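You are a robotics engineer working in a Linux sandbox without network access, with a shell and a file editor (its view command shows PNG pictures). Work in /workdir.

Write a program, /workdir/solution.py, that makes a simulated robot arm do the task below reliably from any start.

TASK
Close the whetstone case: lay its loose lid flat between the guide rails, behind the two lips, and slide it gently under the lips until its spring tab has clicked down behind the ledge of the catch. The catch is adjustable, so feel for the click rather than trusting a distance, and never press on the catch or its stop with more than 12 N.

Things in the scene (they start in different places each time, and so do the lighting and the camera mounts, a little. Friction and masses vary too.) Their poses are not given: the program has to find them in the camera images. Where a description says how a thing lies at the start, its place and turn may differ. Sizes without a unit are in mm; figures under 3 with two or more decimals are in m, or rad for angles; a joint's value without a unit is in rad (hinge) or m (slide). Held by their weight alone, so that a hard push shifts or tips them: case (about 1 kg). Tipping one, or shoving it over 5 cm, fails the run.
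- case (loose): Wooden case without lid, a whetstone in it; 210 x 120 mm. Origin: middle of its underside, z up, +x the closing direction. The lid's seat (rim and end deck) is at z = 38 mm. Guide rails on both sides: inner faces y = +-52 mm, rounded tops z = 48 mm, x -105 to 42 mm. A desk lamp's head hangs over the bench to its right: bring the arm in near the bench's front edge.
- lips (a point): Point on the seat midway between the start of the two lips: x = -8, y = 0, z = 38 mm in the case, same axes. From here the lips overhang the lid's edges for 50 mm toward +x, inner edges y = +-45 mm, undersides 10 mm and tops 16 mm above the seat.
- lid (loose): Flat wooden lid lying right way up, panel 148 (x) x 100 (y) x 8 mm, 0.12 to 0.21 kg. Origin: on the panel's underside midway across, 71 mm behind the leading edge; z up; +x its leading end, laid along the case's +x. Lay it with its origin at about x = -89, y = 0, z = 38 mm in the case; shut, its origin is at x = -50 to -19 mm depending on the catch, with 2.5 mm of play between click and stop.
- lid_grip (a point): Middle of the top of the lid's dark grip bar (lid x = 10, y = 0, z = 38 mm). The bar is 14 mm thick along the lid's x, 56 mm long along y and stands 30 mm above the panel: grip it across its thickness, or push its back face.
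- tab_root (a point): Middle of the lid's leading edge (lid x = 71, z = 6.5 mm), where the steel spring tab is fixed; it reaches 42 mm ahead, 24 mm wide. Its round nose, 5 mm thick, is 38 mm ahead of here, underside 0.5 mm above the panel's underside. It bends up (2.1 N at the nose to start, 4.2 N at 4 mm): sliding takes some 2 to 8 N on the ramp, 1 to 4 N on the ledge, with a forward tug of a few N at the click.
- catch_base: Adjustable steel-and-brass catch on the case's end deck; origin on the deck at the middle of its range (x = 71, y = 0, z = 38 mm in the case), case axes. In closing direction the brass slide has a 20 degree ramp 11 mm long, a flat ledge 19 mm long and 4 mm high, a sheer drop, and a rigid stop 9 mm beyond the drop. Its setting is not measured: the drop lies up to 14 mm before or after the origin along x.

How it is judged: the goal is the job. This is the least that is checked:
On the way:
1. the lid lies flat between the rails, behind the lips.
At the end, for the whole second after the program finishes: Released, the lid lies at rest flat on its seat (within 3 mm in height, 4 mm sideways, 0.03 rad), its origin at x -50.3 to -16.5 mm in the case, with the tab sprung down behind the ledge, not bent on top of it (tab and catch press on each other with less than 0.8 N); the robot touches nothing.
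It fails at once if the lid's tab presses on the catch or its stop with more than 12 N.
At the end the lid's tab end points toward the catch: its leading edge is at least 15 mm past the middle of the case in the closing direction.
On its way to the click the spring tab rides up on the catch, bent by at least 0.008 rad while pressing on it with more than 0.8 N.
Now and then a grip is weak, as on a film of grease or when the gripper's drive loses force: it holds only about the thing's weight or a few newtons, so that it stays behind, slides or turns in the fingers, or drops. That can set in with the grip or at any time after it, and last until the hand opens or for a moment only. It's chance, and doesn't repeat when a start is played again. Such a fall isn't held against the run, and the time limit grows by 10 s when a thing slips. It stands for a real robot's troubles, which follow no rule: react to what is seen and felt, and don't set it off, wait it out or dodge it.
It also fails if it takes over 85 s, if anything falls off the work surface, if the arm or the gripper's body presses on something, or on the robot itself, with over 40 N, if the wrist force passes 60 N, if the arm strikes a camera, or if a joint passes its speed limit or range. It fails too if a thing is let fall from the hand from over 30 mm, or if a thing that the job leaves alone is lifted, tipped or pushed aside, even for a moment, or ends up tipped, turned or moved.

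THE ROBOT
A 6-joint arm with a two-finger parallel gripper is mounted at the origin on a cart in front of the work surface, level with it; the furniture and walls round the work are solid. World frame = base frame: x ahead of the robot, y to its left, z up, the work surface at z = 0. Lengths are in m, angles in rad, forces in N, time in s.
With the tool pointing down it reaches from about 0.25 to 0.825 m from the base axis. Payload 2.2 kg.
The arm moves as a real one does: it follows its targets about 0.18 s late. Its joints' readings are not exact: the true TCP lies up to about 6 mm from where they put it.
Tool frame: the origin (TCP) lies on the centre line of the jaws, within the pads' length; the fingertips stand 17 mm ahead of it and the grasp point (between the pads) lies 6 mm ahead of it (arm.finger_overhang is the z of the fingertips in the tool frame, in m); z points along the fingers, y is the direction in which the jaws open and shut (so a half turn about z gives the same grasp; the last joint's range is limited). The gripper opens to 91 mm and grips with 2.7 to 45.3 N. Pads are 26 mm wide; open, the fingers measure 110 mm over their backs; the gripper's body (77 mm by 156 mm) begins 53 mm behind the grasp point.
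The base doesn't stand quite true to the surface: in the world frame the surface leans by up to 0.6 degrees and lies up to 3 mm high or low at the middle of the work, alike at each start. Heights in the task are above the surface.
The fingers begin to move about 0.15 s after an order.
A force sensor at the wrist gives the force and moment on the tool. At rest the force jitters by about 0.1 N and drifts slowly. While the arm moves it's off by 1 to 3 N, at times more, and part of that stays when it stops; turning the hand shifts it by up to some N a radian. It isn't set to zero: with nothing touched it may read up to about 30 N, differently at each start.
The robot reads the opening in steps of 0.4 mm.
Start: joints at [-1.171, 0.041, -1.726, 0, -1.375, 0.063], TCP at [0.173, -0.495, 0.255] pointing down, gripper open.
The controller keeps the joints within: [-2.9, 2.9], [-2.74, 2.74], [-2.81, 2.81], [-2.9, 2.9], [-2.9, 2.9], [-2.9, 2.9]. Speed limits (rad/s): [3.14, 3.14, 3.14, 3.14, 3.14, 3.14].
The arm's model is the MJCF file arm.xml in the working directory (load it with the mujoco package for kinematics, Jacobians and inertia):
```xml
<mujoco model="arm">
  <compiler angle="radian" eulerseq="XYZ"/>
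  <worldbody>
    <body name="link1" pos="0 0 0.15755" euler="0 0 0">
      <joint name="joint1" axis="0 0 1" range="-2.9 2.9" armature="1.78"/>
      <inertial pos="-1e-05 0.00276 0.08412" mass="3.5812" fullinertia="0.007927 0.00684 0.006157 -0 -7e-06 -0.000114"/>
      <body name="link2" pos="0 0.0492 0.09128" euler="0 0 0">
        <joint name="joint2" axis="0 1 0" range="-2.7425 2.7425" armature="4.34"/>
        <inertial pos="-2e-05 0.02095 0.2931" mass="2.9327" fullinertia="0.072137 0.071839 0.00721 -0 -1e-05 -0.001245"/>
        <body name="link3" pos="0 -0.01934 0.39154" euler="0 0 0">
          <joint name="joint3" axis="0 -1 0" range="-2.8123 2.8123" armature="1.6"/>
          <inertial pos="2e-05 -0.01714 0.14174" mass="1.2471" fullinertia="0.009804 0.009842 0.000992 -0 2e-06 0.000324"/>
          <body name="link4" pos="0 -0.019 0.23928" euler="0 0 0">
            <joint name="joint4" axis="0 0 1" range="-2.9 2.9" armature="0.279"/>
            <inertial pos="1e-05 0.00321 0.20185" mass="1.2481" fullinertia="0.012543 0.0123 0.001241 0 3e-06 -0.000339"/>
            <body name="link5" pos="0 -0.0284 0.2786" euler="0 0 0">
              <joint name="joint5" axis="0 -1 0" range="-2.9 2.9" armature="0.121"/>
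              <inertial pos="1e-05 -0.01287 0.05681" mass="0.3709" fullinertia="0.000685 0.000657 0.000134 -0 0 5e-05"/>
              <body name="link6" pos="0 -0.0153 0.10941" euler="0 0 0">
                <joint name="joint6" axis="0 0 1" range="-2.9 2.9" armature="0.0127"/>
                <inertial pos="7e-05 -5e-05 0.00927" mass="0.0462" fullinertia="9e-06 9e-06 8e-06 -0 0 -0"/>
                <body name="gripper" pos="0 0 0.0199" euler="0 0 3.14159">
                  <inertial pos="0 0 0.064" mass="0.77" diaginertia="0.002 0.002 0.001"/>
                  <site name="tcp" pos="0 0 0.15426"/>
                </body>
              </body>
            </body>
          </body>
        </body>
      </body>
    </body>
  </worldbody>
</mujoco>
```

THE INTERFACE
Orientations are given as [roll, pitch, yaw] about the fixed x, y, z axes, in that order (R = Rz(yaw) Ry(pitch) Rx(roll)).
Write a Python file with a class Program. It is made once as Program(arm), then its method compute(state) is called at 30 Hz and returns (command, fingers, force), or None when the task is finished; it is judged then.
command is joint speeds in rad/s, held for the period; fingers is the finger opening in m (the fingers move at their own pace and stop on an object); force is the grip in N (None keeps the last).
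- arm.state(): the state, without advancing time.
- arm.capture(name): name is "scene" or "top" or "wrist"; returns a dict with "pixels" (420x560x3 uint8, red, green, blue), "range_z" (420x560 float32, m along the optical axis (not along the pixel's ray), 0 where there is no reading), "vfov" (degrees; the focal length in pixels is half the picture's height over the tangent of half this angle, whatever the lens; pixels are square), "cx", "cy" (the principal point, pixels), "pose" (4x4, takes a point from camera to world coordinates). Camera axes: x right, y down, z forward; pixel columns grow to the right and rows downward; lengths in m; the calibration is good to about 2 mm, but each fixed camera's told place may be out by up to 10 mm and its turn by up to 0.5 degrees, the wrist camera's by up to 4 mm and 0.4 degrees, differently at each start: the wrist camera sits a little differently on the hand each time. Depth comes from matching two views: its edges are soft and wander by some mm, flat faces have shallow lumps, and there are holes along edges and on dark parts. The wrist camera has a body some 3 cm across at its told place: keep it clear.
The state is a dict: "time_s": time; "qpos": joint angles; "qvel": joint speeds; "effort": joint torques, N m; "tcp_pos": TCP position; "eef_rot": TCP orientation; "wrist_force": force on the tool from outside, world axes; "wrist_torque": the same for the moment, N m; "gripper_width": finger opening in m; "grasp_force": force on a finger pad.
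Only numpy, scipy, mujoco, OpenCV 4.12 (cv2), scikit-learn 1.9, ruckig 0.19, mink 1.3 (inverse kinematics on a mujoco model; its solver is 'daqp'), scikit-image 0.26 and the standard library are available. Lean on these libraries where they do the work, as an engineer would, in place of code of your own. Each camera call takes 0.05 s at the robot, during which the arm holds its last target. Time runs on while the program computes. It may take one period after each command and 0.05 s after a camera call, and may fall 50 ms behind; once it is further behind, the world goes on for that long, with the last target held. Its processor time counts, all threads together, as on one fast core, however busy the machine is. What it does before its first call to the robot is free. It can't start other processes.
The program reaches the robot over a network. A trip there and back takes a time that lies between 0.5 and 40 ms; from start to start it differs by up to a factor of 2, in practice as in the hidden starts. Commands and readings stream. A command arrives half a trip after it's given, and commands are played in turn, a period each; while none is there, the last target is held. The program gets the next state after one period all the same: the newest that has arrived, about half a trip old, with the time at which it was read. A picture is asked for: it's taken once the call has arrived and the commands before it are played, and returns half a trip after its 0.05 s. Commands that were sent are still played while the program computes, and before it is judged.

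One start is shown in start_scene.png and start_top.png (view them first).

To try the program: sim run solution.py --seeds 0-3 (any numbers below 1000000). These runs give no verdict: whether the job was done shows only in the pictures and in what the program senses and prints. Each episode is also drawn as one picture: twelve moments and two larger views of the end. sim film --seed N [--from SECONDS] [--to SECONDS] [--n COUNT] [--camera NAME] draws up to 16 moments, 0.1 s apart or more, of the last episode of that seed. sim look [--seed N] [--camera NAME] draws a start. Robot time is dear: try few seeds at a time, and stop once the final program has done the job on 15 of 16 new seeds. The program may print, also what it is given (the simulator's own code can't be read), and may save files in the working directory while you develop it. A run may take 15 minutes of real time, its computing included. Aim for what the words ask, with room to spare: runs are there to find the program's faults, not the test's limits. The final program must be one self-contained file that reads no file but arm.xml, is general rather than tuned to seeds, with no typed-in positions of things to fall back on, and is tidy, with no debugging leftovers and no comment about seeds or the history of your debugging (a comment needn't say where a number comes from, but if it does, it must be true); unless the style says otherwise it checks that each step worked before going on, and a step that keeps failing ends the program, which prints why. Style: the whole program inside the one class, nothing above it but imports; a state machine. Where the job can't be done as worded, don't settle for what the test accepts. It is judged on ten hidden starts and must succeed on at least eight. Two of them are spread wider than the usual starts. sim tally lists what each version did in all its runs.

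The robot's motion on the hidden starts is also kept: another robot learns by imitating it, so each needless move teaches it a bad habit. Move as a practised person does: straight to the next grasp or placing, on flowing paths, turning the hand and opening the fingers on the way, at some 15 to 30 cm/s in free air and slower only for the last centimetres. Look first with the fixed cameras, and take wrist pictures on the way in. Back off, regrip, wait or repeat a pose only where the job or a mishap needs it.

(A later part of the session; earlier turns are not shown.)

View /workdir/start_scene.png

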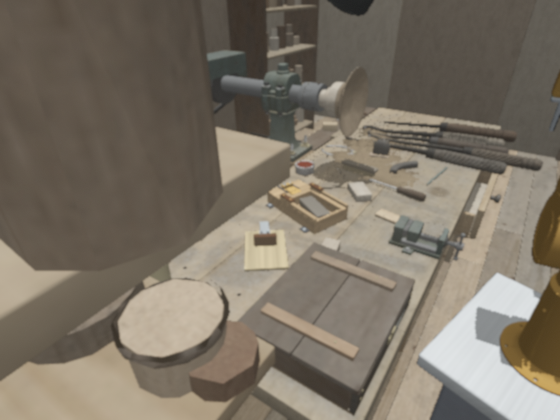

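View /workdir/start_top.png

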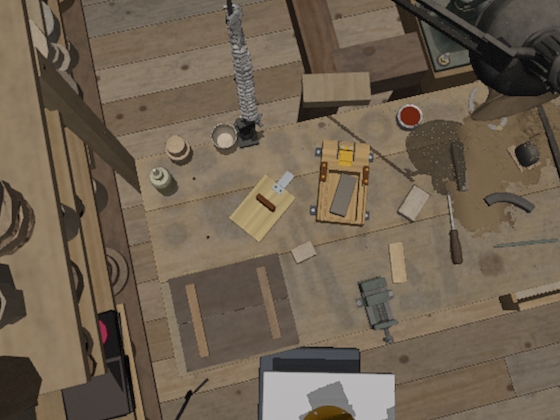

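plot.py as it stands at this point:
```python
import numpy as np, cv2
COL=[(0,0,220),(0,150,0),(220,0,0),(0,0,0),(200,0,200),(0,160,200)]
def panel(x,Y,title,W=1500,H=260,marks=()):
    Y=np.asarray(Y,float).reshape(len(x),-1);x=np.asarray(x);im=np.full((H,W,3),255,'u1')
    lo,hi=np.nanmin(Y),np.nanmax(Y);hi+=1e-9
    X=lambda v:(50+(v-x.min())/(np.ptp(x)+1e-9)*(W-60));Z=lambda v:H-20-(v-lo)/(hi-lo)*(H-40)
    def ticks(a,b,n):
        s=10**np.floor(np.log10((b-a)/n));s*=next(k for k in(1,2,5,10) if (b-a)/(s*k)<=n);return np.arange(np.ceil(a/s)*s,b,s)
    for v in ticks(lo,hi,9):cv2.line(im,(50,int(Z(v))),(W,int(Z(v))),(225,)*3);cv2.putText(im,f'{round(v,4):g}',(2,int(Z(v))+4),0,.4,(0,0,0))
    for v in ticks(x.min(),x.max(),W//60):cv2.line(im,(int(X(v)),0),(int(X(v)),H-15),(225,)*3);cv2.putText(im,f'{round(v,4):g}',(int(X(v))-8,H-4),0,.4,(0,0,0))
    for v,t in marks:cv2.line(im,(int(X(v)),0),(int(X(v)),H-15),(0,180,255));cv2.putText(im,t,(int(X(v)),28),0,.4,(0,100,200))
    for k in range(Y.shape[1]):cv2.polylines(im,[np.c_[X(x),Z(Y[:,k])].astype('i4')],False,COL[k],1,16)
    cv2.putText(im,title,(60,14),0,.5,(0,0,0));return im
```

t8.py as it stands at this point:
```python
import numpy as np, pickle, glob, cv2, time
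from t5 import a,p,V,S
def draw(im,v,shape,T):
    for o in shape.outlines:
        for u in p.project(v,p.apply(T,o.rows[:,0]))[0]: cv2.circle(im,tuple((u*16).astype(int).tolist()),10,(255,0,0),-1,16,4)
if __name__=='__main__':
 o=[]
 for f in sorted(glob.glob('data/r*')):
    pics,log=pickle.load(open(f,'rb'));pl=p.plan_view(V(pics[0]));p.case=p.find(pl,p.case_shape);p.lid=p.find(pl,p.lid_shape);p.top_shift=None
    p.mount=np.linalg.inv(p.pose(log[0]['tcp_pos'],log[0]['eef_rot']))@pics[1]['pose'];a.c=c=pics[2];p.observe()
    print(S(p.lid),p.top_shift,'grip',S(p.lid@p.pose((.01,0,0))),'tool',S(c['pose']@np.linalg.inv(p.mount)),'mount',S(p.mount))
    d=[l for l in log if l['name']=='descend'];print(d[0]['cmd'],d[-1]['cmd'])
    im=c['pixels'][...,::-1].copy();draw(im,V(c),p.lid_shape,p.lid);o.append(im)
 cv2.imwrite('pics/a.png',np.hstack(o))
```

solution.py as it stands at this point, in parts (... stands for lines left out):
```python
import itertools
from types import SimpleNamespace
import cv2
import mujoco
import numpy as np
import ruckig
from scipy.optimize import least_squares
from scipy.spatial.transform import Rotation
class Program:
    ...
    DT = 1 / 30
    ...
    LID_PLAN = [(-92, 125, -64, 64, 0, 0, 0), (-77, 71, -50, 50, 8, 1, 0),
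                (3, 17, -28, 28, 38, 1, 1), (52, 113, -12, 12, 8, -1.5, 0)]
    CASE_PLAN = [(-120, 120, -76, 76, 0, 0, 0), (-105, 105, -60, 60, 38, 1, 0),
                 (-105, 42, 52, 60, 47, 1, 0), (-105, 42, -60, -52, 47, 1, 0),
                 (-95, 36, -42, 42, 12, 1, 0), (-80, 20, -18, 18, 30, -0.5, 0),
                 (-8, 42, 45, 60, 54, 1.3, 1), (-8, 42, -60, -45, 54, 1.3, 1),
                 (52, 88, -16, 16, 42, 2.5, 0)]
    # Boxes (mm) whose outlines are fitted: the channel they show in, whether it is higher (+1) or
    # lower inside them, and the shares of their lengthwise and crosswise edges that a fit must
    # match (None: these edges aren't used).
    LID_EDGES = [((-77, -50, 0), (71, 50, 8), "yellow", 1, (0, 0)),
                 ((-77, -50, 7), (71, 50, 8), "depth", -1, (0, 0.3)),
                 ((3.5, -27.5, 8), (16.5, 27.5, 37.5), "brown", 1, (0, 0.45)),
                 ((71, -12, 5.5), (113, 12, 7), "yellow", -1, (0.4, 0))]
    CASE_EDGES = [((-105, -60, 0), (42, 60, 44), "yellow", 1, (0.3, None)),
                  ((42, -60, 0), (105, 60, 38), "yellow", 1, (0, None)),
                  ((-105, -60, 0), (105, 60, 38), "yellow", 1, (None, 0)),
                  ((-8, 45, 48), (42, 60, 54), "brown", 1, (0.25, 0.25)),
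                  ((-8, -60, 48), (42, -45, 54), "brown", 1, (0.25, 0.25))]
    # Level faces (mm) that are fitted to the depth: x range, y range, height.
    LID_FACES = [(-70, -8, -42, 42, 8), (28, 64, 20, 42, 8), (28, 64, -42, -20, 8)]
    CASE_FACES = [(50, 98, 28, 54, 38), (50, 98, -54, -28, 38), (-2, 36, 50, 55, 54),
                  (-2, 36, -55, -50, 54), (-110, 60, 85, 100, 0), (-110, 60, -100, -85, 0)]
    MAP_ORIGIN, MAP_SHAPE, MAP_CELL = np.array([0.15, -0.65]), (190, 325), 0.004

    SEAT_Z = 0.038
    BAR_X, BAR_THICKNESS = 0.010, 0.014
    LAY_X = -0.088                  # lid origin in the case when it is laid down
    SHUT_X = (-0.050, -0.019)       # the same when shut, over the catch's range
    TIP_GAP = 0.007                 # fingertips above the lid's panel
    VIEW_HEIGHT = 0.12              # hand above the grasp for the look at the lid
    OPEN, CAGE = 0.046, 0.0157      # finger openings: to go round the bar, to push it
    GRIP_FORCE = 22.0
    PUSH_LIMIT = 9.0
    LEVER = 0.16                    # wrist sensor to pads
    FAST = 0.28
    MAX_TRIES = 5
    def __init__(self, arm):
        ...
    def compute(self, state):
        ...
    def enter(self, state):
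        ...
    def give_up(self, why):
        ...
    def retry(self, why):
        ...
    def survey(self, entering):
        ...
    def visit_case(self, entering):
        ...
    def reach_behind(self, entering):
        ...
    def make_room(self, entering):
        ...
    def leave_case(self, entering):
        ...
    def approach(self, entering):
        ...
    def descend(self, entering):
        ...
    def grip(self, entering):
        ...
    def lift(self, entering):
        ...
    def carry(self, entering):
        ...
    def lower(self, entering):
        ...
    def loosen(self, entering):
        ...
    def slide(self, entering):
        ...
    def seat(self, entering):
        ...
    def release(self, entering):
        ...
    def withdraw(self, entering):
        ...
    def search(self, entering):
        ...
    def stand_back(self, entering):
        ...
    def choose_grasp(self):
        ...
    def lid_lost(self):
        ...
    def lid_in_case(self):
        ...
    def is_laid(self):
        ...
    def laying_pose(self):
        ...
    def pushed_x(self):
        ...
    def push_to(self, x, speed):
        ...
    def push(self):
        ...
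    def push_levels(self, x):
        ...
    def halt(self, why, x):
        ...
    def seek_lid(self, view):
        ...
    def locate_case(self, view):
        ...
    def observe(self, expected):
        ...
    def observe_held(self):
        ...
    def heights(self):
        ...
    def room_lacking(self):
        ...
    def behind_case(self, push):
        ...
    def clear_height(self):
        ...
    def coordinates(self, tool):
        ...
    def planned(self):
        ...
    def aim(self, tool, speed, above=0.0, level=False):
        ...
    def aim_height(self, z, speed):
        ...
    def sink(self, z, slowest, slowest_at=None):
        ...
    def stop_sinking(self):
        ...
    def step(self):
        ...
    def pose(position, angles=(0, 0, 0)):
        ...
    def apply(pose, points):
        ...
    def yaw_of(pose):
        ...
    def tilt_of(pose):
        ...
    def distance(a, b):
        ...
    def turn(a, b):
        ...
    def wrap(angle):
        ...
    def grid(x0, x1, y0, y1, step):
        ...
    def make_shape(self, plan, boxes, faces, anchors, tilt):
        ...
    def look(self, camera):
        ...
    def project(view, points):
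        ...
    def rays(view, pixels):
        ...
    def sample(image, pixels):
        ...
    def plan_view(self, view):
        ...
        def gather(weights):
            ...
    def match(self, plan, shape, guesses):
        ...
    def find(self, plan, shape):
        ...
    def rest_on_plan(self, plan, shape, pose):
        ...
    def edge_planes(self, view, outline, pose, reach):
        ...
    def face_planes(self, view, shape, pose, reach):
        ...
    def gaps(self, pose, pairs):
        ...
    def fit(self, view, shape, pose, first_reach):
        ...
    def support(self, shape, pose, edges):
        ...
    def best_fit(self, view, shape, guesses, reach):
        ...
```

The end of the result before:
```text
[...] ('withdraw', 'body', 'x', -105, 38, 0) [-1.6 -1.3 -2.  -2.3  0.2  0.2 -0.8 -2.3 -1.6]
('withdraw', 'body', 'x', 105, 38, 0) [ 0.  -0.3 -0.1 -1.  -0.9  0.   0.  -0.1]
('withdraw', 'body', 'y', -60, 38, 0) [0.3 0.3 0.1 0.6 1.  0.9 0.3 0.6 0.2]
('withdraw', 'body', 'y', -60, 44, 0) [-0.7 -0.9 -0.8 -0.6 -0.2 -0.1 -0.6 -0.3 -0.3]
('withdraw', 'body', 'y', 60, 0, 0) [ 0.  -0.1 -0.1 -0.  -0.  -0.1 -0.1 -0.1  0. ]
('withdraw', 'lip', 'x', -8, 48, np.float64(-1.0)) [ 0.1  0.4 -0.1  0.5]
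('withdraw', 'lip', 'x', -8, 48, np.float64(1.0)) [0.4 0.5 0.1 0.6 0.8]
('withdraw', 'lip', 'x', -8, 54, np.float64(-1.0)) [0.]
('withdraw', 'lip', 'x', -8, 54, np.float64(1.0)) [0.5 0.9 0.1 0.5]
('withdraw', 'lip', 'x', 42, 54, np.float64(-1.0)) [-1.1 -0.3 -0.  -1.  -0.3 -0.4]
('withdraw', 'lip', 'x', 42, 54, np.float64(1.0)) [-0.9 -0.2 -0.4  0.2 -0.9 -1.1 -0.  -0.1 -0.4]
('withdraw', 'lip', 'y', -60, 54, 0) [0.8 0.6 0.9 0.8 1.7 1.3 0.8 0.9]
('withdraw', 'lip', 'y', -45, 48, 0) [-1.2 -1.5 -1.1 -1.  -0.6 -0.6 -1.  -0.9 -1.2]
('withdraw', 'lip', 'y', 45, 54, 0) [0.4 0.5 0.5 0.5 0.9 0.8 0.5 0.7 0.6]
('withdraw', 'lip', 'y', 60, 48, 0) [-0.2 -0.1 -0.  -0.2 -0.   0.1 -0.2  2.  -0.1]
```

```bash
cd /workdir; python - <<'E'
s=open('solution.py').read()
def rep(a,b):
    global s
    assert s.count(a)>=1,a
    s=s.replace(a,b)
rep('''[((-105, -60, 0), (42, 60, 44), "yellow", 1, (0.3, None)),
''','''[((-105, -60, 0), (-8, 60, 45), "yellow", 1, (0.3, None)),
                  ((-8, -60, 0), (42, 60, 53), "yellow", 1, (0, None)),
''')
rep("((-8, 45, 48), (42, 60, 54),","((-7.4, 45.5, 49), (41.6, 59.8, 53),")
rep("((-8, -60, 48), (42, -45, 54),","((-7.4, -59.8, 49), (41.6, -45.5, 53),")
rep("    # match (None: these edges aren't used).","    # match (None: these edges aren't used). Bevelled parts are taken a little small.")
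open('solution.py','w').write(s)
E
OMP_NUM_THREADS=1 python t7.py data/r22000* data/r22028* data/r220567* data/r220570* data/r220627* data/r220634*| cut -c1-250 | grep -v "good 20"
```

```text
data/r220006.07.pkl [568.6 312.6   0.9   0.    0.  371.6] [530.4  -4.7   0.9   0.    0.  174.5]
  approach True 0.038 [ 92.7 305.8   0.   -3.   -8.9 192. ] ['60/60,35/42', '60/60,36/42', '8/8,42/42', '20/20,5/10'] None
  carry True 0.045 [-76.    8.2  94.6  -2.2  -2.5  -2. ] ['23/46,28/46', '46/46,40/46', '6/6,33/35', '13/13,0/5'] ['24/24,0/0', '17/17,0/0', '13/13,0/0', '0/0,6/6', '7/7,4/4', '36/36,4/4']
      lid good 19 rej 1 bad []
  loosen True 0.019 [-86.2  -0.2  37.7  -2.6  -2.    1.3] ['21/43,29/45', '38/43,39/45', '7/7,32/34', '13/13,0/5'] ['24/24,0/0', '9/9,0/0', '0/0,0/0', '0/0,2/25', '0/0,0/0', '4/4,4/4']
      lid good 19 rej 1 bad []
  withdraw True 0.021 [-48.    0.2  38.1   0.1  -1.3   2.1] ['10/60,24/43', '33/60,34/43', '8/8,42/42', '20/20,5/10'] ['41/41,0/0', '14/14,0/0', '28/28,0/0', '0/0,3/29', '3/3,5/5', '36/36,8/8']
      lid good 18 rej 2 bad []
data/r220008.10.pkl [  559.6   359.7     9.1     0.      0.  -1007.7] [617.  -53.5   9.1   0.    0.   67.5]
  approach True 0.037 [  -29.4   416.1     0.      4.6    -4.5 -1080.8] ['67/67,46/48', '65/67,42/48', '8/8,42/42', '20/20,10/10'] None
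  carry True 0.048 [-84.1   8.6  85.6  -6.8  -5.9 -38.2] ['15/35,20/31', '32/34,25/31', '4/4,35/35', '20/20,10/10'] ['24/24,0/0', '23/23,0/0', '27/27,0/0', '0/0,0/0', '34/34,6/6', '35/35,4/4']
      lid good 19 rej 1 bad []
  loosen True 0.022 [-88.1  -1.1  38.3  -4.4  -1.7   1.3] ['14/35,17/30', '34/34,24/30', '4/4,34/34', '20/20,10/10'] ['24/24,0/0', '12/12,0/0', '7/7,0/0', '0/0,1/14', '36/36,4/4', '18/18,0/0']
  withdraw True 0.02 [-30.3  -1.5  38.1   1.3  -1.4  -7. ] ['1/55,30/48', '26/55,40/48', '8/8,42/42', '20/20,10/10'] ['35/35,0/0', '19/19,0/0', '29/29,0/0', '0/0,28/57', '36/36,8/8', '20/20,4/4']
      lid good 19 rej 1 bad []
      case good 18 rej 2 bad []
data/r220283.68.pkl [ 547.7  246.2    7.3    0.     0.  1632.8] [ 648.   -46.9    7.3    0.     0.  -236.6]
  approach True 0.032 [-166.1  261.3   -0.    -2.3   -4.7 1865.4] ['68/68,41/48', '64/68,42/48', '8/8,42/42', '20/20,5/10'] None
      lid good 19 rej 1 bad []
  carry True 0.038 [-90.8  16.6  83.2   6.3   1.4  55.7] ['24/36,33/44', '33/36,38/44', '4/4,32/33', '13/13,0/5'] ['24/24,0/0', '15/16,0/0', '0/0,0/0', '0/0,8/8', '13/13,0/0', '21/21,4/4']
      lid good 19 rej 1 bad []
  loosen True 0.022 [-86.8   0.1  37.9  -3.3  -0.7  -1.6] ['15/36,30/44', '36/36,38/44', '4/4,31/33', '13/13,0/5'] ['24/24,0/0', '9/9,0/0', '0/0,0/0', '0/0,2/24', '0/0,0/0', '2/2,4/4']
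      case good 18 rej 2 bad []
  withdraw True 0.022 [-32.8   1.2  38.1   0.7   0.2   4.9] ['2/61,24/42', '28/61,35/42', '8/8,42/42', '20/20,5/10'] ['41/41,0/0', '18/18,0/0', '22/22,0/0', '0/0,11/40', '17/17,4/4', '36/36,8/8']
      lid good 19 rej 1 bad []
      case good 13 rej 6 bad [11.5]
data/r220284.84.pkl [  543.    254.7     3.      0.      0.  -1069.7] [ 626.4  -75.3    3.     0.     0.  -129.5]
  approach True 0.039 [-125.3  316.5    0.     3.1   -2.3 -906.8] ['71/71,47/48', '68/71,43/48', '8/8,42/42', '20/20,10/10'] None
  carry True 0.045 [-93.9  14.3  81.6  -1.    0.9 -64. ] ['17/34,15/25', '32/33,20/25', '4/4,33/34', '20/20,10/10'] ['26/26,0/0', '23/24,0/0', '24/25,0/0', '0/0,0/0', '36/36,7/8', '36/36,8/8']
      lid good 18 rej 2 bad []
  loosen True 0.019 [-86.9   0.4  38.2  -2.9  -0.1   2.6] ['13/34,10/24', '24/33,19/24', '4/4,32/34', '18/20,10/10'] ['24/24,0/0', '12/12,0/0', '9/9,0/0', '0/0,1/13', '36/36,8/8', '0/0,0/0']
  withdraw True 0.026 [-26.4   0.3  38.    1.7  -1.2   1.1] ['0/53,29/48', '12/53,41/48', '8/8,42/42', '20/20,10/10'] ['36/36,0/0', '16/18,0/0', '29/29,0/0', '0/0,24/53', '36/36,8/8', '19/19,4/4']
      lid good 18 rej 0 bad [11.2  9.9]
data/r220285.48.pkl [  478.3   333.8    -3.      0.      0.  -1418.8] [ 524.1  -28.8   -3.     0.     0.  -264.5]
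  approach True 0.039 [ -139.1   338.      0.      4.3    -0.7 -1127.7] ['56/58,48/48', '56/58,40/48', '8/8,42/42', '20/20,10/10'] None
  carry True 0.044 [-83.8   2.9 106.6   0.2  -5.2 -43.3] ['17/35,20/25', '30/34,20/25', '4/4,26/27', '20/20,10/10'] ['24/24,0/0', '19/22,0/0', '28/28,0/0', '0/0,12/12', '36/36,8/8', '15/15,4/4']
      lid good 19 rej 1 bad []
  loosen True 0.024 [-88.    0.   37.8  -2.6  -3.2   1.2] ['14/35,13/23', '29/34,18/23', '4/4,25/27', '20/20,10/10'] ['24/24,0/0', '12/12,0/0', '8/8,0/0', '0/0,2/13', '36/36,4/4', '0/0,0/0']
      lid good 19 rej 1 bad []
  withdraw True 0.023 [-22.1  -0.6  38.1  -0.9   2.6  -7.6] ['0/53,28/47', '24/53,37/47', '8/8,42/42', '20/20,9/10'] ['35/35,0/0', '14/14,0/0', '22/22,0/0', '0/0,44/47', '36/36,8/8', '10/10,5/5']
      lid good 19 rej 0 bad [9.3]
data/r220567.09.pkl [ 530.   150.    11.9    0.     0.  1660.8] [596.1 -41.2  11.9   0.    0.  309.5]
  approach True 0.038 [  -4.7  202.3    0.    -1.7   -0.5 1348. ] ['72/72,41/48', '69/72,41/48', '8/8,42/42', '20/20,5/10'] None
      lid good 19 rej 1 bad []
  carry True 0.046 [-79.7   8.3  83.5   1.1  -5.8  55. ] ['14/37,27/45', '31/37,40/45', '4/4,33/34', '13/13,0/5'] ['24/24,0/0', '20/20,0/0', '7/7,0/0', '0/0,5/5', '12/12,4/4', '32/32,4/4']
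  loosen True 0.025 [-87.    0.1  37.6  -1.5  -3.2  -0.6] ['15/36,29/45', '34/36,39/45', '4/4,32/34', '13/13,0/5'] ['24/24,0/0', '9/9,0/0', '0/0,0/0', '0/0,2/24', '0/0,0/0', '2/2,4/4']
      case good 19 rej 1 bad []
  withdraw True 0.022 [-21.7   0.6  38.    1.4  -1.7   1.5] ['0/59,0/42', '22/59,23/42', '8/8,42/42', '20/20,5/10'] ['42/42,0/0', '21/21,0/0', '20/20,0/0', '0/0,45/48', '26/26,4/4', '30/36,8/8']
      lid good 13 rej 0 bad [ 8.5  8.6  4.4  8.6 12.   8.8  8.5]
data/r220570.36.pkl [  549.4   321.4     4.4     0.      0.  -2702.5] [ 626.4  -79.3    4.4    0.     0.  -107. ]
  approach True 0.032 [ -119.4   390.2     0.      0.8     0.6 -2571.4] ['55/56,45/45', '56/56,39/45', '8/8,42/42', '20/20,10/10'] None
      lid good 19 rej 1 bad []
  carry True 0.047 [-92.8  14.1  80.6   2.5   1.9 -38.7] ['17/35,13/27', '32/34,21/27', '4/4,32/34', '18/20,10/10'] ['25/25,0/0', '19/20,0/0', '24/24,0/0', '0/0,0/0', '36/36,8/8', '31/31,8/8']
  loosen True 0.022 [-86.8   0.   38.    0.6  -2.    2.3] ['14/35,13/26', '32/34,20/26', '4/4,32/33', '19/20,10/10'] ['24/24,0/0', '12/12,0/0', '8/8,0/0', '0/0,1/14', '36/36,8/8', '0/0,0/0']
      lid good 19 rej 1 bad []
  withdraw True 0.024 [-36.4   0.9  38.1   0.1  -1.9   3.2] ['3/54,29/48', '11/54,39/48', '8/8,42/42', '20/20,10/10'] ['35/35,0/0', '20/20,0/0', '29/29,0/0', '0/0,28/54', '36/36,8/8', '26/26,4/4']
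      lid good 15 rej 5 bad []
data/r220627.19.pkl [  555.4   253.4    -2.2     0.      0.  -2837.5] [ 590.    49.1   -2.2    0.     0.  -259.1]
  approach True 0.034 [  -85.8   188.6     0.     11.9     3.8 -2560. ] ['55/55,40/41', '42/55,34/41', '7/8,41/42', '20/20,10/10'] None
      lid good 19 rej 1 bad []
  carry True 0.043 [-87.5  11.4  95.6  -9.1  -2.8 -61.7] ['16/35,19/24', '34/34,18/24', '4/4,25/30', '20/20,10/10'] ['24/24,0/0', '20/24,0/0', '29/29,0/0', '0/0,0/0', '34/34,6/6', '24/36,4/4']
      lid good 17 rej 3 bad []
  carry True 0.024 [-87.2   6.6  90.8  -7.2  -6.8 -26.9] ['17/35,16/24', '34/34,19/24', '4/4,25/30', '20/20,9/10'] ['24/24,0/0', '22/24,0/0', '28/28,0/0', '0/0,1/1', '35/35,7/7', '26/36,4/4']
      case good 18 rej 0 bad [14. 14.]
  carry True 0.023 [-88.1   2.8  84.1  -8.6  -4.6 -16.6] ['17/35,19/24', '34/34,18/24', '4/4,26/29', '20/20,10/10'] ['24/24,0/0', '22/24,0/0', '27/27,0/0', '0/0,2/2', '36/36,8/8', '31/36,4/4']
      lid good 18 rej 2 bad []
  carry True 0.027 [-88.8   1.5  80.9  -7.9  -3.1 -15.5] ['17/35,19/24', '32/34,18/24', '4/4,25/30', '20/20,10/10'] ['24/24,0/0', '22/24,0/0', '25/25,0/0', '0/0,3/3', '36/36,8/8', '33/36,8/8']
  loosen True 0.025 [-85.8   0.3  38.   -0.3  -2.    1. ] ['13/35,14/23', '28/34,17/23', '4/4,26/30', '19/20,10/10'] ['24/24,0/0', '12/12,0/0', '8/8,0/0', '0/0,1/13', '36/36,8/8', '0/0,0/0']
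      case good 19 rej 1 bad []
  withdraw True 0.026 [-45.2   1.5  38.    0.8  -2.6   0.8] ['4/53,30/48', '13/53,40/48', '8/8,42/42', '20/20,10/10'] ['35/35,0/0', '12/12,0/0', '29/29,0/0', '0/0,27/50', '30/36,8/8', '16/16,3/3']
      lid good 17 rej 3 bad []
data/r220634.99.pkl [ 506.2  357.7    4.2    0.     0.  -152. ] [613.   61.5   4.2   0.    0.  157.5]
  approach True 0.037 [ -59.1  309.3    0.     2.8   -1.5 -315.7] ['60/62,36/43', '53/62,37/43', '8/8,42/42', '20/20,5/10'] None
      lid good 19 rej 1 bad []
  search True 0.038 [ -62.4  307.7   -0.1    3.4   -1.2 -324.1] ['66/66,38/47', '65/66,41/47', '8/8,42/42', '20/20,5/10'] ['66/66,38/47', '65/66,41/47', '8/8,42/42', '20/20,5/10']
      case good 0 rej 20 bad []
  approach True 0.038 [ -62.4  307.6   -0.1    1.5   -1.2 -324.5] ['65/66,38/48', '64/66,41/48', '8/8,42/42', '20/20,5/10'] None
      lid good 18 rej 2 bad []
  carry True 0.041 [-83.1  11.7  93.1   3.2  -3.6 -30. ] ['22/46,28/46', '46/46,40/46', '6/6,34/36', '13/13,0/5'] ['24/24,0/0', '14/16,0/0', '2/2,0/0', '0/0,7/7', '9/9,4/4', '31/31,4/4']
      case good 19 rej 1 bad []
  loosen True 0.019 [-86.8  -0.9  37.9  -1.5  -1.5  -0.1] ['22/46,29/46', '24/46,40/46', '7/7,34/36', '13/13,0/5'] ['24/24,0/0', '9/9,0/0', '0/0,0/0', '0/0,2/26', '0/0,0/0', '4/4,4/4']
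  withdraw True 0.02 [-30.1  -0.3  38.   -1.1  -2.6  -5.3] ['1/61,24/44', '21/61,37/44', '8/8,42/42', '20/20,5/10'] ['42/42,0/0', '18/18,0/0', '24/24,0/0', '0/0,14/43', '18/18,4/4', '36/36,8/8']
      case good 0 rej 20 bad []
```

```bash
cd /workdir; cat > mk.sh <<'E'
cat solution.py devtail.py > dev.py
mk(){ cp dev.py $1; cat >> $1 <<X
    def hook(s,st,r):
        if not hasattr(s,'t0') and ($2): s.t0=s.now;print('INJECT',end=' ')
        if hasattr(s,'t0') and s.now-s.t0<$3: return r[0],$4,r[2]
        return r
X
}
mk dropA.py "s.state.__name__=='carry' and s.now-s.since>0.55" 0.2 0.02
mk dropB.py "s.state.__name__=='carry' and s.distance(s.tool,s.laying_pose())<0.12" 0.2 0.02
mk slipC.py "s.state.__name__=='carry' and s.now-s.since>0.6" 0.02 0.0145
E
bash mk.sh; sim run dev.py --seeds 4; sim run dropA.py --seeds 8; sim run dropB.py --seeds 9,10; sim run slipC.py --seeds 11
```

```text
seed 4: ran (20.77 s, 0.1 s of it while the program computed)
  peaks (forces smoothed over 0.04 s; joint_speed as a share of its limit): {'wrist_N': 5.97, 'joint_speed': 0.62}
  printed:
    0.00 survey  | 0.28 visit_case  | 3.12 reach_behind  | 4.59 make_room  | 5.89 leave_case  | 6.74 approach  | 8.05 descend [-41.3, 211.0, -0.5, -0.0, 1.8, -2246.0]
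    9.05 grip  | 9.68 lift  | 10.25 carry  | 12.19 lower [-82.9, 5.5, 88.1, 6.0, -6.0, -30.0]
    13.82 loosen  | 14.21 slide [-86.8, -0.4, 37.9, -1.3, -2.9, 1.5]
    18.34 seat  | 18.38 release  | 18.68 withdraw  | The lid has clicked shut.
    
     data/r220821.07.pkl
    final [-26.3, 0.4, 38.0, 1.4, -1.1, 2.9] free/ledge 0.48 1.64 click -0.029735090910339705
seed 4 drawn, picture: /workdir/pics/film_65_4.png
1 run
seed 8: ran (20.57 s, 0.12 s of it while the program computed)
  peaks (forces smoothed over 0.04 s; joint_speed as a share of its limit): {'wrist_N': 4.57, 'joint_speed': 0.23}
  printed:
    0.00 survey  | 0.30 approach  | 3.84 descend [30.6, 322.0, 0.0, -2.0, -1.5, 106.8]
    4.94 grip  | 5.58 lift  | 6.08 carry  | INJECT Trying again: the lid slipped from the fingers.
    7.17 search  | 8.60 approach  | 9.45 descend [-4.9, 221.3, 0.1, -4.3, 0.1, 11.5]
    10.55 grip  | 11.18 lift  | 11.68 carry  | 13.10 lower [-84.3, 4.0, 78.3, 3.7, 0.9, -13.9]
    14.57 loosen  | 14.95 slide [-87.3, -0.6, 37.8, -5.6, 1.0, -0.6]
    18.15 seat  | 18.18 release  | 18.48 withdraw  | The lid has clicked shut.
    
     data/r220854.05.pkl
    final [-44.0, -0.2, 38.1, 1.3, -1.9, 0.4] free/ledge 0.44 1.78 click -0.04631597424777313
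seed 8 drawn, picture: /workdir/pics/film_66_8.png
1 run
seed 9: ran (21.16 s, 0.17 s of it while the program computed)
  peaks (forces smoothed over 0.04 s; joint_speed as a share of its limit): {'wrist_N': 7.54, 'joint_speed': 0.67}
  printed:
    0.00 survey  | 0.29 approach  | 4.18 descend [-63.6, 330.4, 0.0, 7.2, 0.4, -2409.6]
    5.08 grip  | 5.75 lift  | 6.25 carry  | INJECT Trying again: the lid slipped from the fingers.
    8.41 search  | 9.07 approach  | 9.73 descend [-87.1, 50.0, 46.7, 180.5, 49.9, -290.9]
    10.57 grip  | 11.23 lift  | 11.60 carry  | 12.39 lower [-83.1, 2.6, 89.7, 18.7, -2.5, -35.8]
    14.12 loosen  | 14.52 slide [-87.1, -0.2, 37.6, -1.6, -2.6, 1.1]
    18.68 seat  | 18.72 release  | 19.02 withdraw  | The lid has clicked shut.
    
     data/r220889.11.pkl
    final [-24.8, -0.2, 37.9, 0.7, -4.2, 1.5] free/ledge 0.64 1.91 click -0.028779456645059664
seed 10: ran (23.2 s, 0.08 s of it while the program computed)
  peaks (forces smoothed over 0.04 s; joint_speed as a share of its limit): {'wrist_N': 8.56, 'joint_speed': 0.24}
  printed:
    0.00 survey  | 0.28 approach  | 3.83 descend [-9.7, 266.5, 0.0, -6.8, -7.2, 707.2]
    4.66 grip  | 5.29 lift  | 5.92 carry  | INJECT Trying again: the lid slipped from the fingers.
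    7.58 search  | 8.27 approach  | 8.75 descend [-67.2, 34.9, 47.5, 103.3, -102.5, 189.1]
    9.58 grip  | 10.22 lift  | 10.55 carry  | Trying again: the lid slipped from the fingers.
    10.85 search  | 11.50 approach  | 11.62 descend [-63.3, 34.5, 48.0, 103.7, -99.1, 180.6]
    12.72 grip  | 13.36 lift  | 13.69 carry  | 14.38 lower [-73.5, 7.3, 92.0, 27.9, -39.0, 19.3]
    16.24 loosen  | 16.62 slide [-86.5, 0.3, 37.6, -4.7, -2.4, -2.0]
    20.73 seat  | 20.76 release  | 21.06 withdraw  | The lid has clicked shut.
    
     data/r220897.27.pkl
    final [-27.5, -0.5, 37.4, -4.7, -3.8, -0.1] free/ledge 0.48 1.92 click -0.03007285222166979
seed 9 drawn, picture: /workdir/pics/film_68_9.png
seed 10 drawn, picture: /workdir/pics/film_68_10.png
2 run
seed 11: ran (15.81 s, 0.07 s of it while the program computed)
  peaks (forces smoothed over 0.04 s; joint_speed as a share of its limit): {'wrist_N': 4.56, 'joint_speed': 0.27}
  printed:
    0.00 survey  | 0.25 approach  | 3.86 descend [-159.0, 343.2, 0.0, -1.0, -8.7, -551.5]
    4.96 grip  | 5.59 lift  | 6.09 carry  | INJECT 7.88 lower [-85.4, 3.3, 76.1, -0.1, -1.6, -33.1]
    9.51 loosen  | 9.88 slide [-86.8, -1.4, 38.1, -2.7, -2.0, 2.0]
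    13.35 seat  | 13.38 release  | 13.68 withdraw  | The lid has clicked shut.
    
     data/r220925.75.pkl
    final [-41.2, -0.7, 37.9, 1.0, -2.8, -3.6] free/ledge 0.36 1.94 click -0.04397413405260949
seed 11 drawn, picture: /workdir/pics/film_69_11.png
1 run
```

View /workdir/pics/film_65_4.png

```bash
cd /workdir; python - <<'E'
import pickle,numpy as np,cv2
from plot import panel
o=[]
for f in('data/r220821.07.pkl','data/r220854.05.pkl','data/r220897.27.pkl','data/r220925.75.pkl'):
    pics,L=pickle.load(open(f,'rb'));L=[l for l in L if 3<l['time_s']<16];A=lambda k:np.array([l[k] for l in L]);t=A('time_s');nm=A('name');marks=[(t[k],nm[k]) for k in range(1,len(t)) if nm[k]!=nm[k-1]]
    v=np.gradient(A('tcp_pos'),t,axis=0);o.append(panel(t,np.c_[np.linalg.norm(v[:,:2],axis=1),A('gripper_width'),A('tcp_pos')[:,2],A('grasp_force')/100,(A('wrist_force')[:,0]-A('wrist_force')[0,0])/100],'vxy width z padF/100 Fx/100',W=1680,H=300,marks=marks))
    print([c['tag'] for c in pics])
cv2.imwrite('pics/b.png',np.vstack(o))
E
```

View /workdir/pics/b.png

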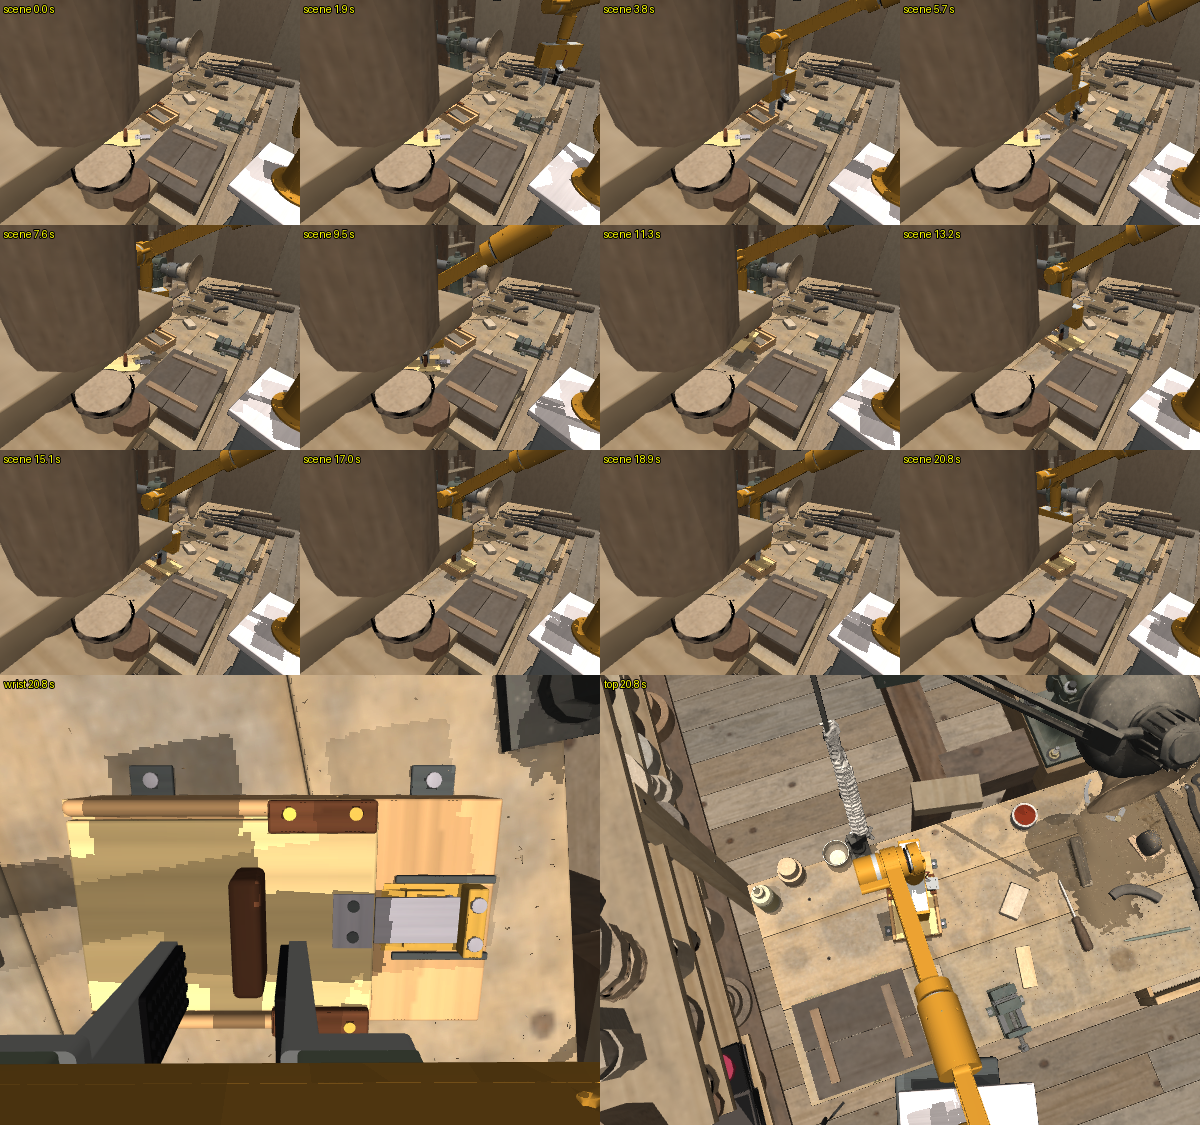

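```text
['survey', 'survey', 'visit_case', 'leave_case', 'approach', 'carry', 'loosen', 'withdraw']
['survey', 'survey', 'approach', 'search', 'search', 'approach', 'carry', 'loosen', 'withdraw']
['survey', 'survey', 'approach', 'carry', 'search', 'approach', 'search', 'approach', 'carry', 'loosen', 'withdraw']
['survey', 'survey', 'approach', 'carry', 'loosen', 'withdraw']
```

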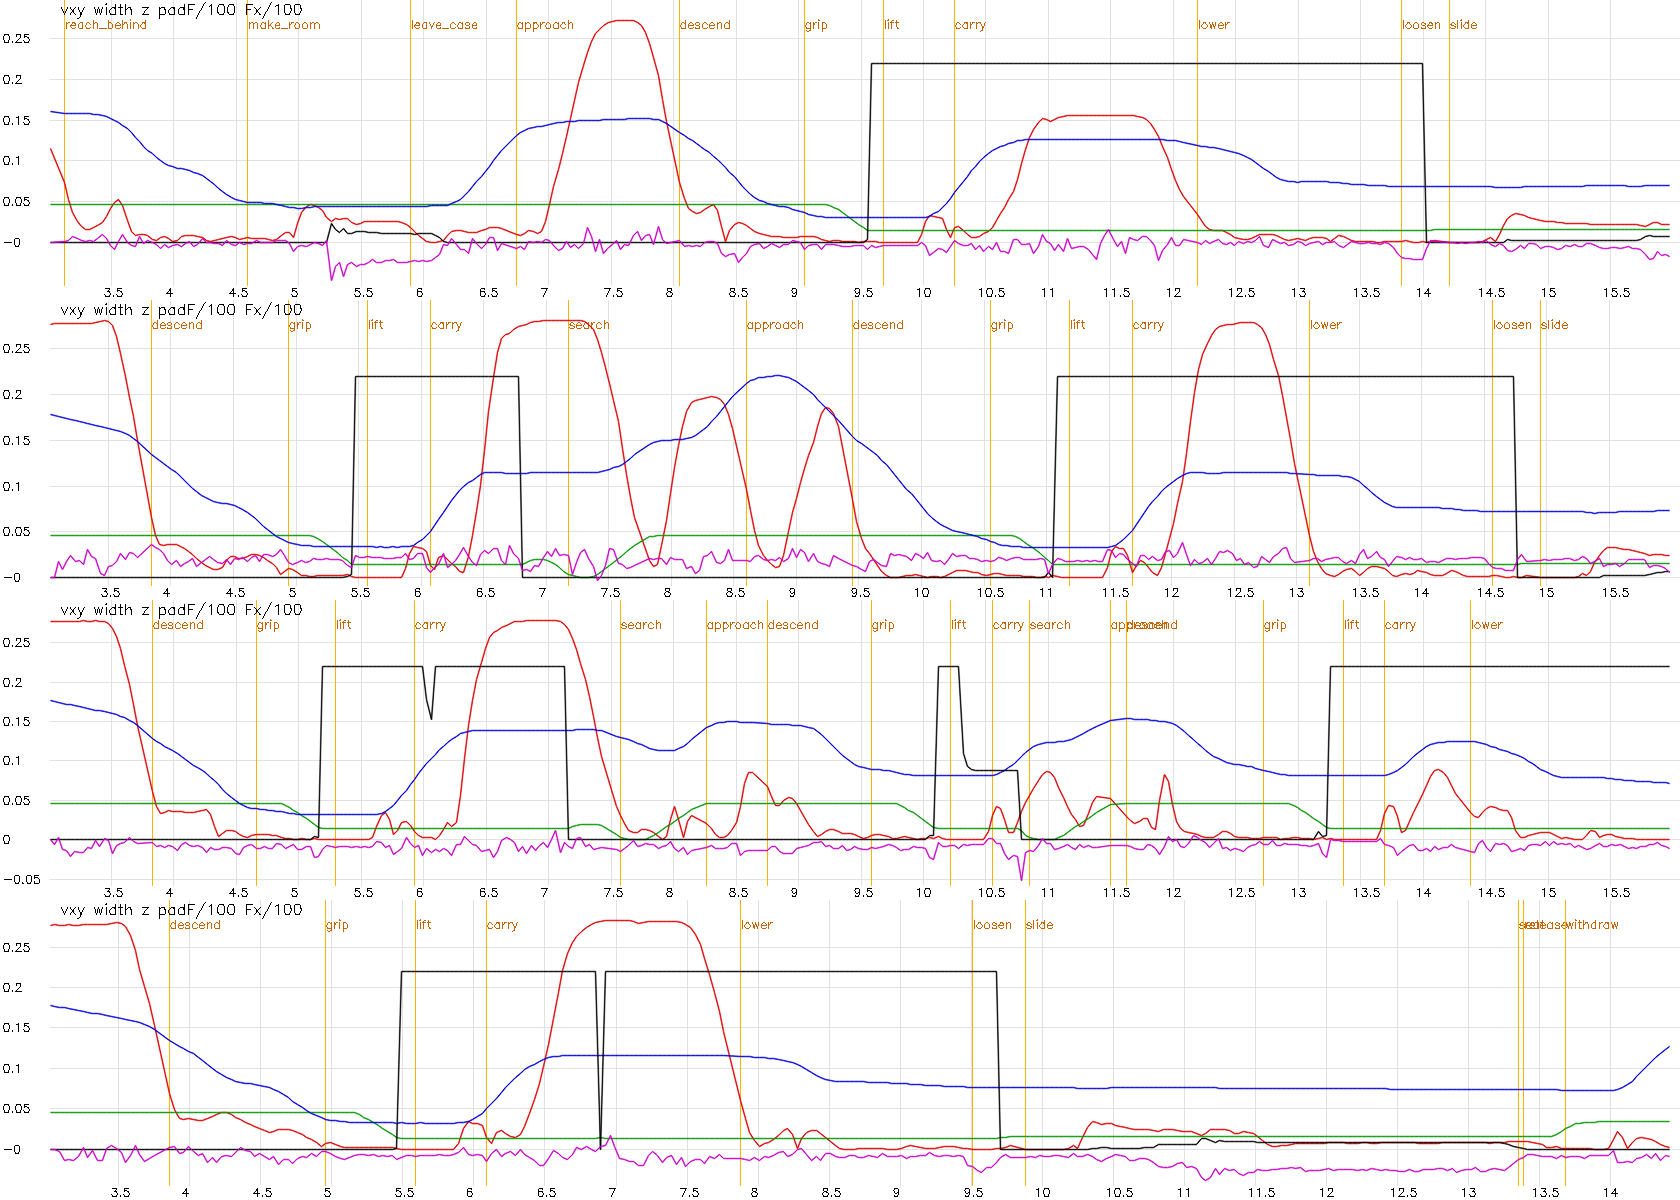

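```bash
cd /workdir; cat > t14.py <<'E'
from t8 import *
import sys
for f in sys.argv[1:]:
    pics,L=pickle.load(open(f,'rb'));sl=[l for l in L if l['name']=='slide']
    if not sl or pics[-1]['tag']!='withdraw':continue
    c0=[c for c in pics if c['tag']=='carry'][-1];C=p.fit(V(c0),p.case_shape,sl[0]['case'],.004)[1]
    v=V(pics[-1]);s,T=max((p.fit(v,p.case_shape,C@p.pose((x,0,0)),.005) for x in(0,.005,.01)),key=lambda r:r[0])
    M=np.array([(l['wrist_torque']-sl[0]['wrist_torque'])@C[:3,1]/.16 for l in sl])
    print(f,'case moved',S(np.linalg.inv(C)@T),s,'peak push',M.max().round(2),'ledge',np.median(M[-30:]).round(2))
    mr=[l for l in L if l['name']=='make_room']
    for l in mr[::3]:print('   ',((l['wrist_force']-mr[0]['wrist_force'])@C[:3,:3]).round(1),((l['wrist_torque']-mr[0]['wrist_torque'])@C[:3,1]/.17).round(1))
    if mr:print('nudged',S(np.linalg.inv(mr[0]['case'])@C))
E
python t14.py data/r*
```

```text
data/r220006.07.pkl case moved [-0.  -0.3 -0.6 -2.7 -2.4 -2.4] 137.0 peak push 2.74 ledge 1.67
data/r220008.10.pkl case moved [-0.2  0.1 -0.5  0.2 -0.7 -1.8] 179.0 peak push 2.89 ledge 1.72
data/r220283.68.pkl case moved [-0.  -0.6 -0.4 -2.4 -0.9 -4.1] 157.0 peak push 3.02 ledge 1.93
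data/r220284.84.pkl case moved [-0.7 -0.8 -0.1 -0.9  1.3 -0.8] 172.0 peak push 2.71 ledge 1.65
data/r220285.48.pkl case moved [ 0.3 -0.3 -0.5 -0.4 -1.  -0.2] 174.0 peak push 2.88 ledge 1.77
data/r220567.09.pkl case moved [-0.1 -0.3 -0.4 -0.  -0.8  2.2] 196.0 peak push 3.0 ledge 1.91
data/r220570.36.pkl case moved [-0.5 -0.7 -0.4  0.1  0.6  0. ] 186.0 peak push 3.06 ledge 1.96
data/r220627.19.pkl case moved [-0.  -0.7 -0.1 -1.6  0.4 -0.5] 158.0 peak push 2.84 ledge 1.61
data/r220634.99.pkl case moved [-0.3  0.8 -0.  -0.1  0.2 -1.8] 165.0 peak push 2.75 ledge 1.62
data/r220821.07.pkl case moved [-0.7 -0.7 -0.3 -0.1 -1.5 -2.3] 158.0 peak push 2.8 ledge 1.65
    [0. 0. 0.] 0.0
    [ 0.1 -0.3  0.5] 0.0
    [ 0.  -0.8  1.3] -0.1
    [0.4 0.2 0.6] -0.0
    [-0.4 -0.3  0. ] 0.2
    [-0.1  0.6  0.3] 0.0
    [-0.2 -0.3  0.2] -0.1
    [-2.9 -0.5  2.7] 3.1
    [-2.6 -0.4  0.4] 2.4
    [-2.6 -0.4 -0.2] 3.0
    [-2.  0. -1.] 2.6
    [-2.1 -0.5 -1.3] 2.6
    [-2.3 -0.3 -1.3] 2.5
nudged [16.4 -0.8 -0.3 -4.7  1.3  5.1]
data/r220854.05.pkl case moved [ 0.2  0.4 -0.3 -3.2  1.4 -2.4] 138.0 peak push 2.91 ledge 1.8
data/r220889.11.pkl case moved [-1.1  0.1 -0.3 -0.4  0.5 -4.3] 192.0 peak push 3.16 ledge 1.93
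data/r220897.27.pkl case moved [-1.9 -0.6 -0.9 -2.   0.1  0.9] 0 peak push 3.23 ledge 1.94
data/r220925.75.pkl case moved [-0.1  0.5 -0.4 -0.9  1.3 -3.2] 190.0 peak push 3.23 ledge 1.96
```

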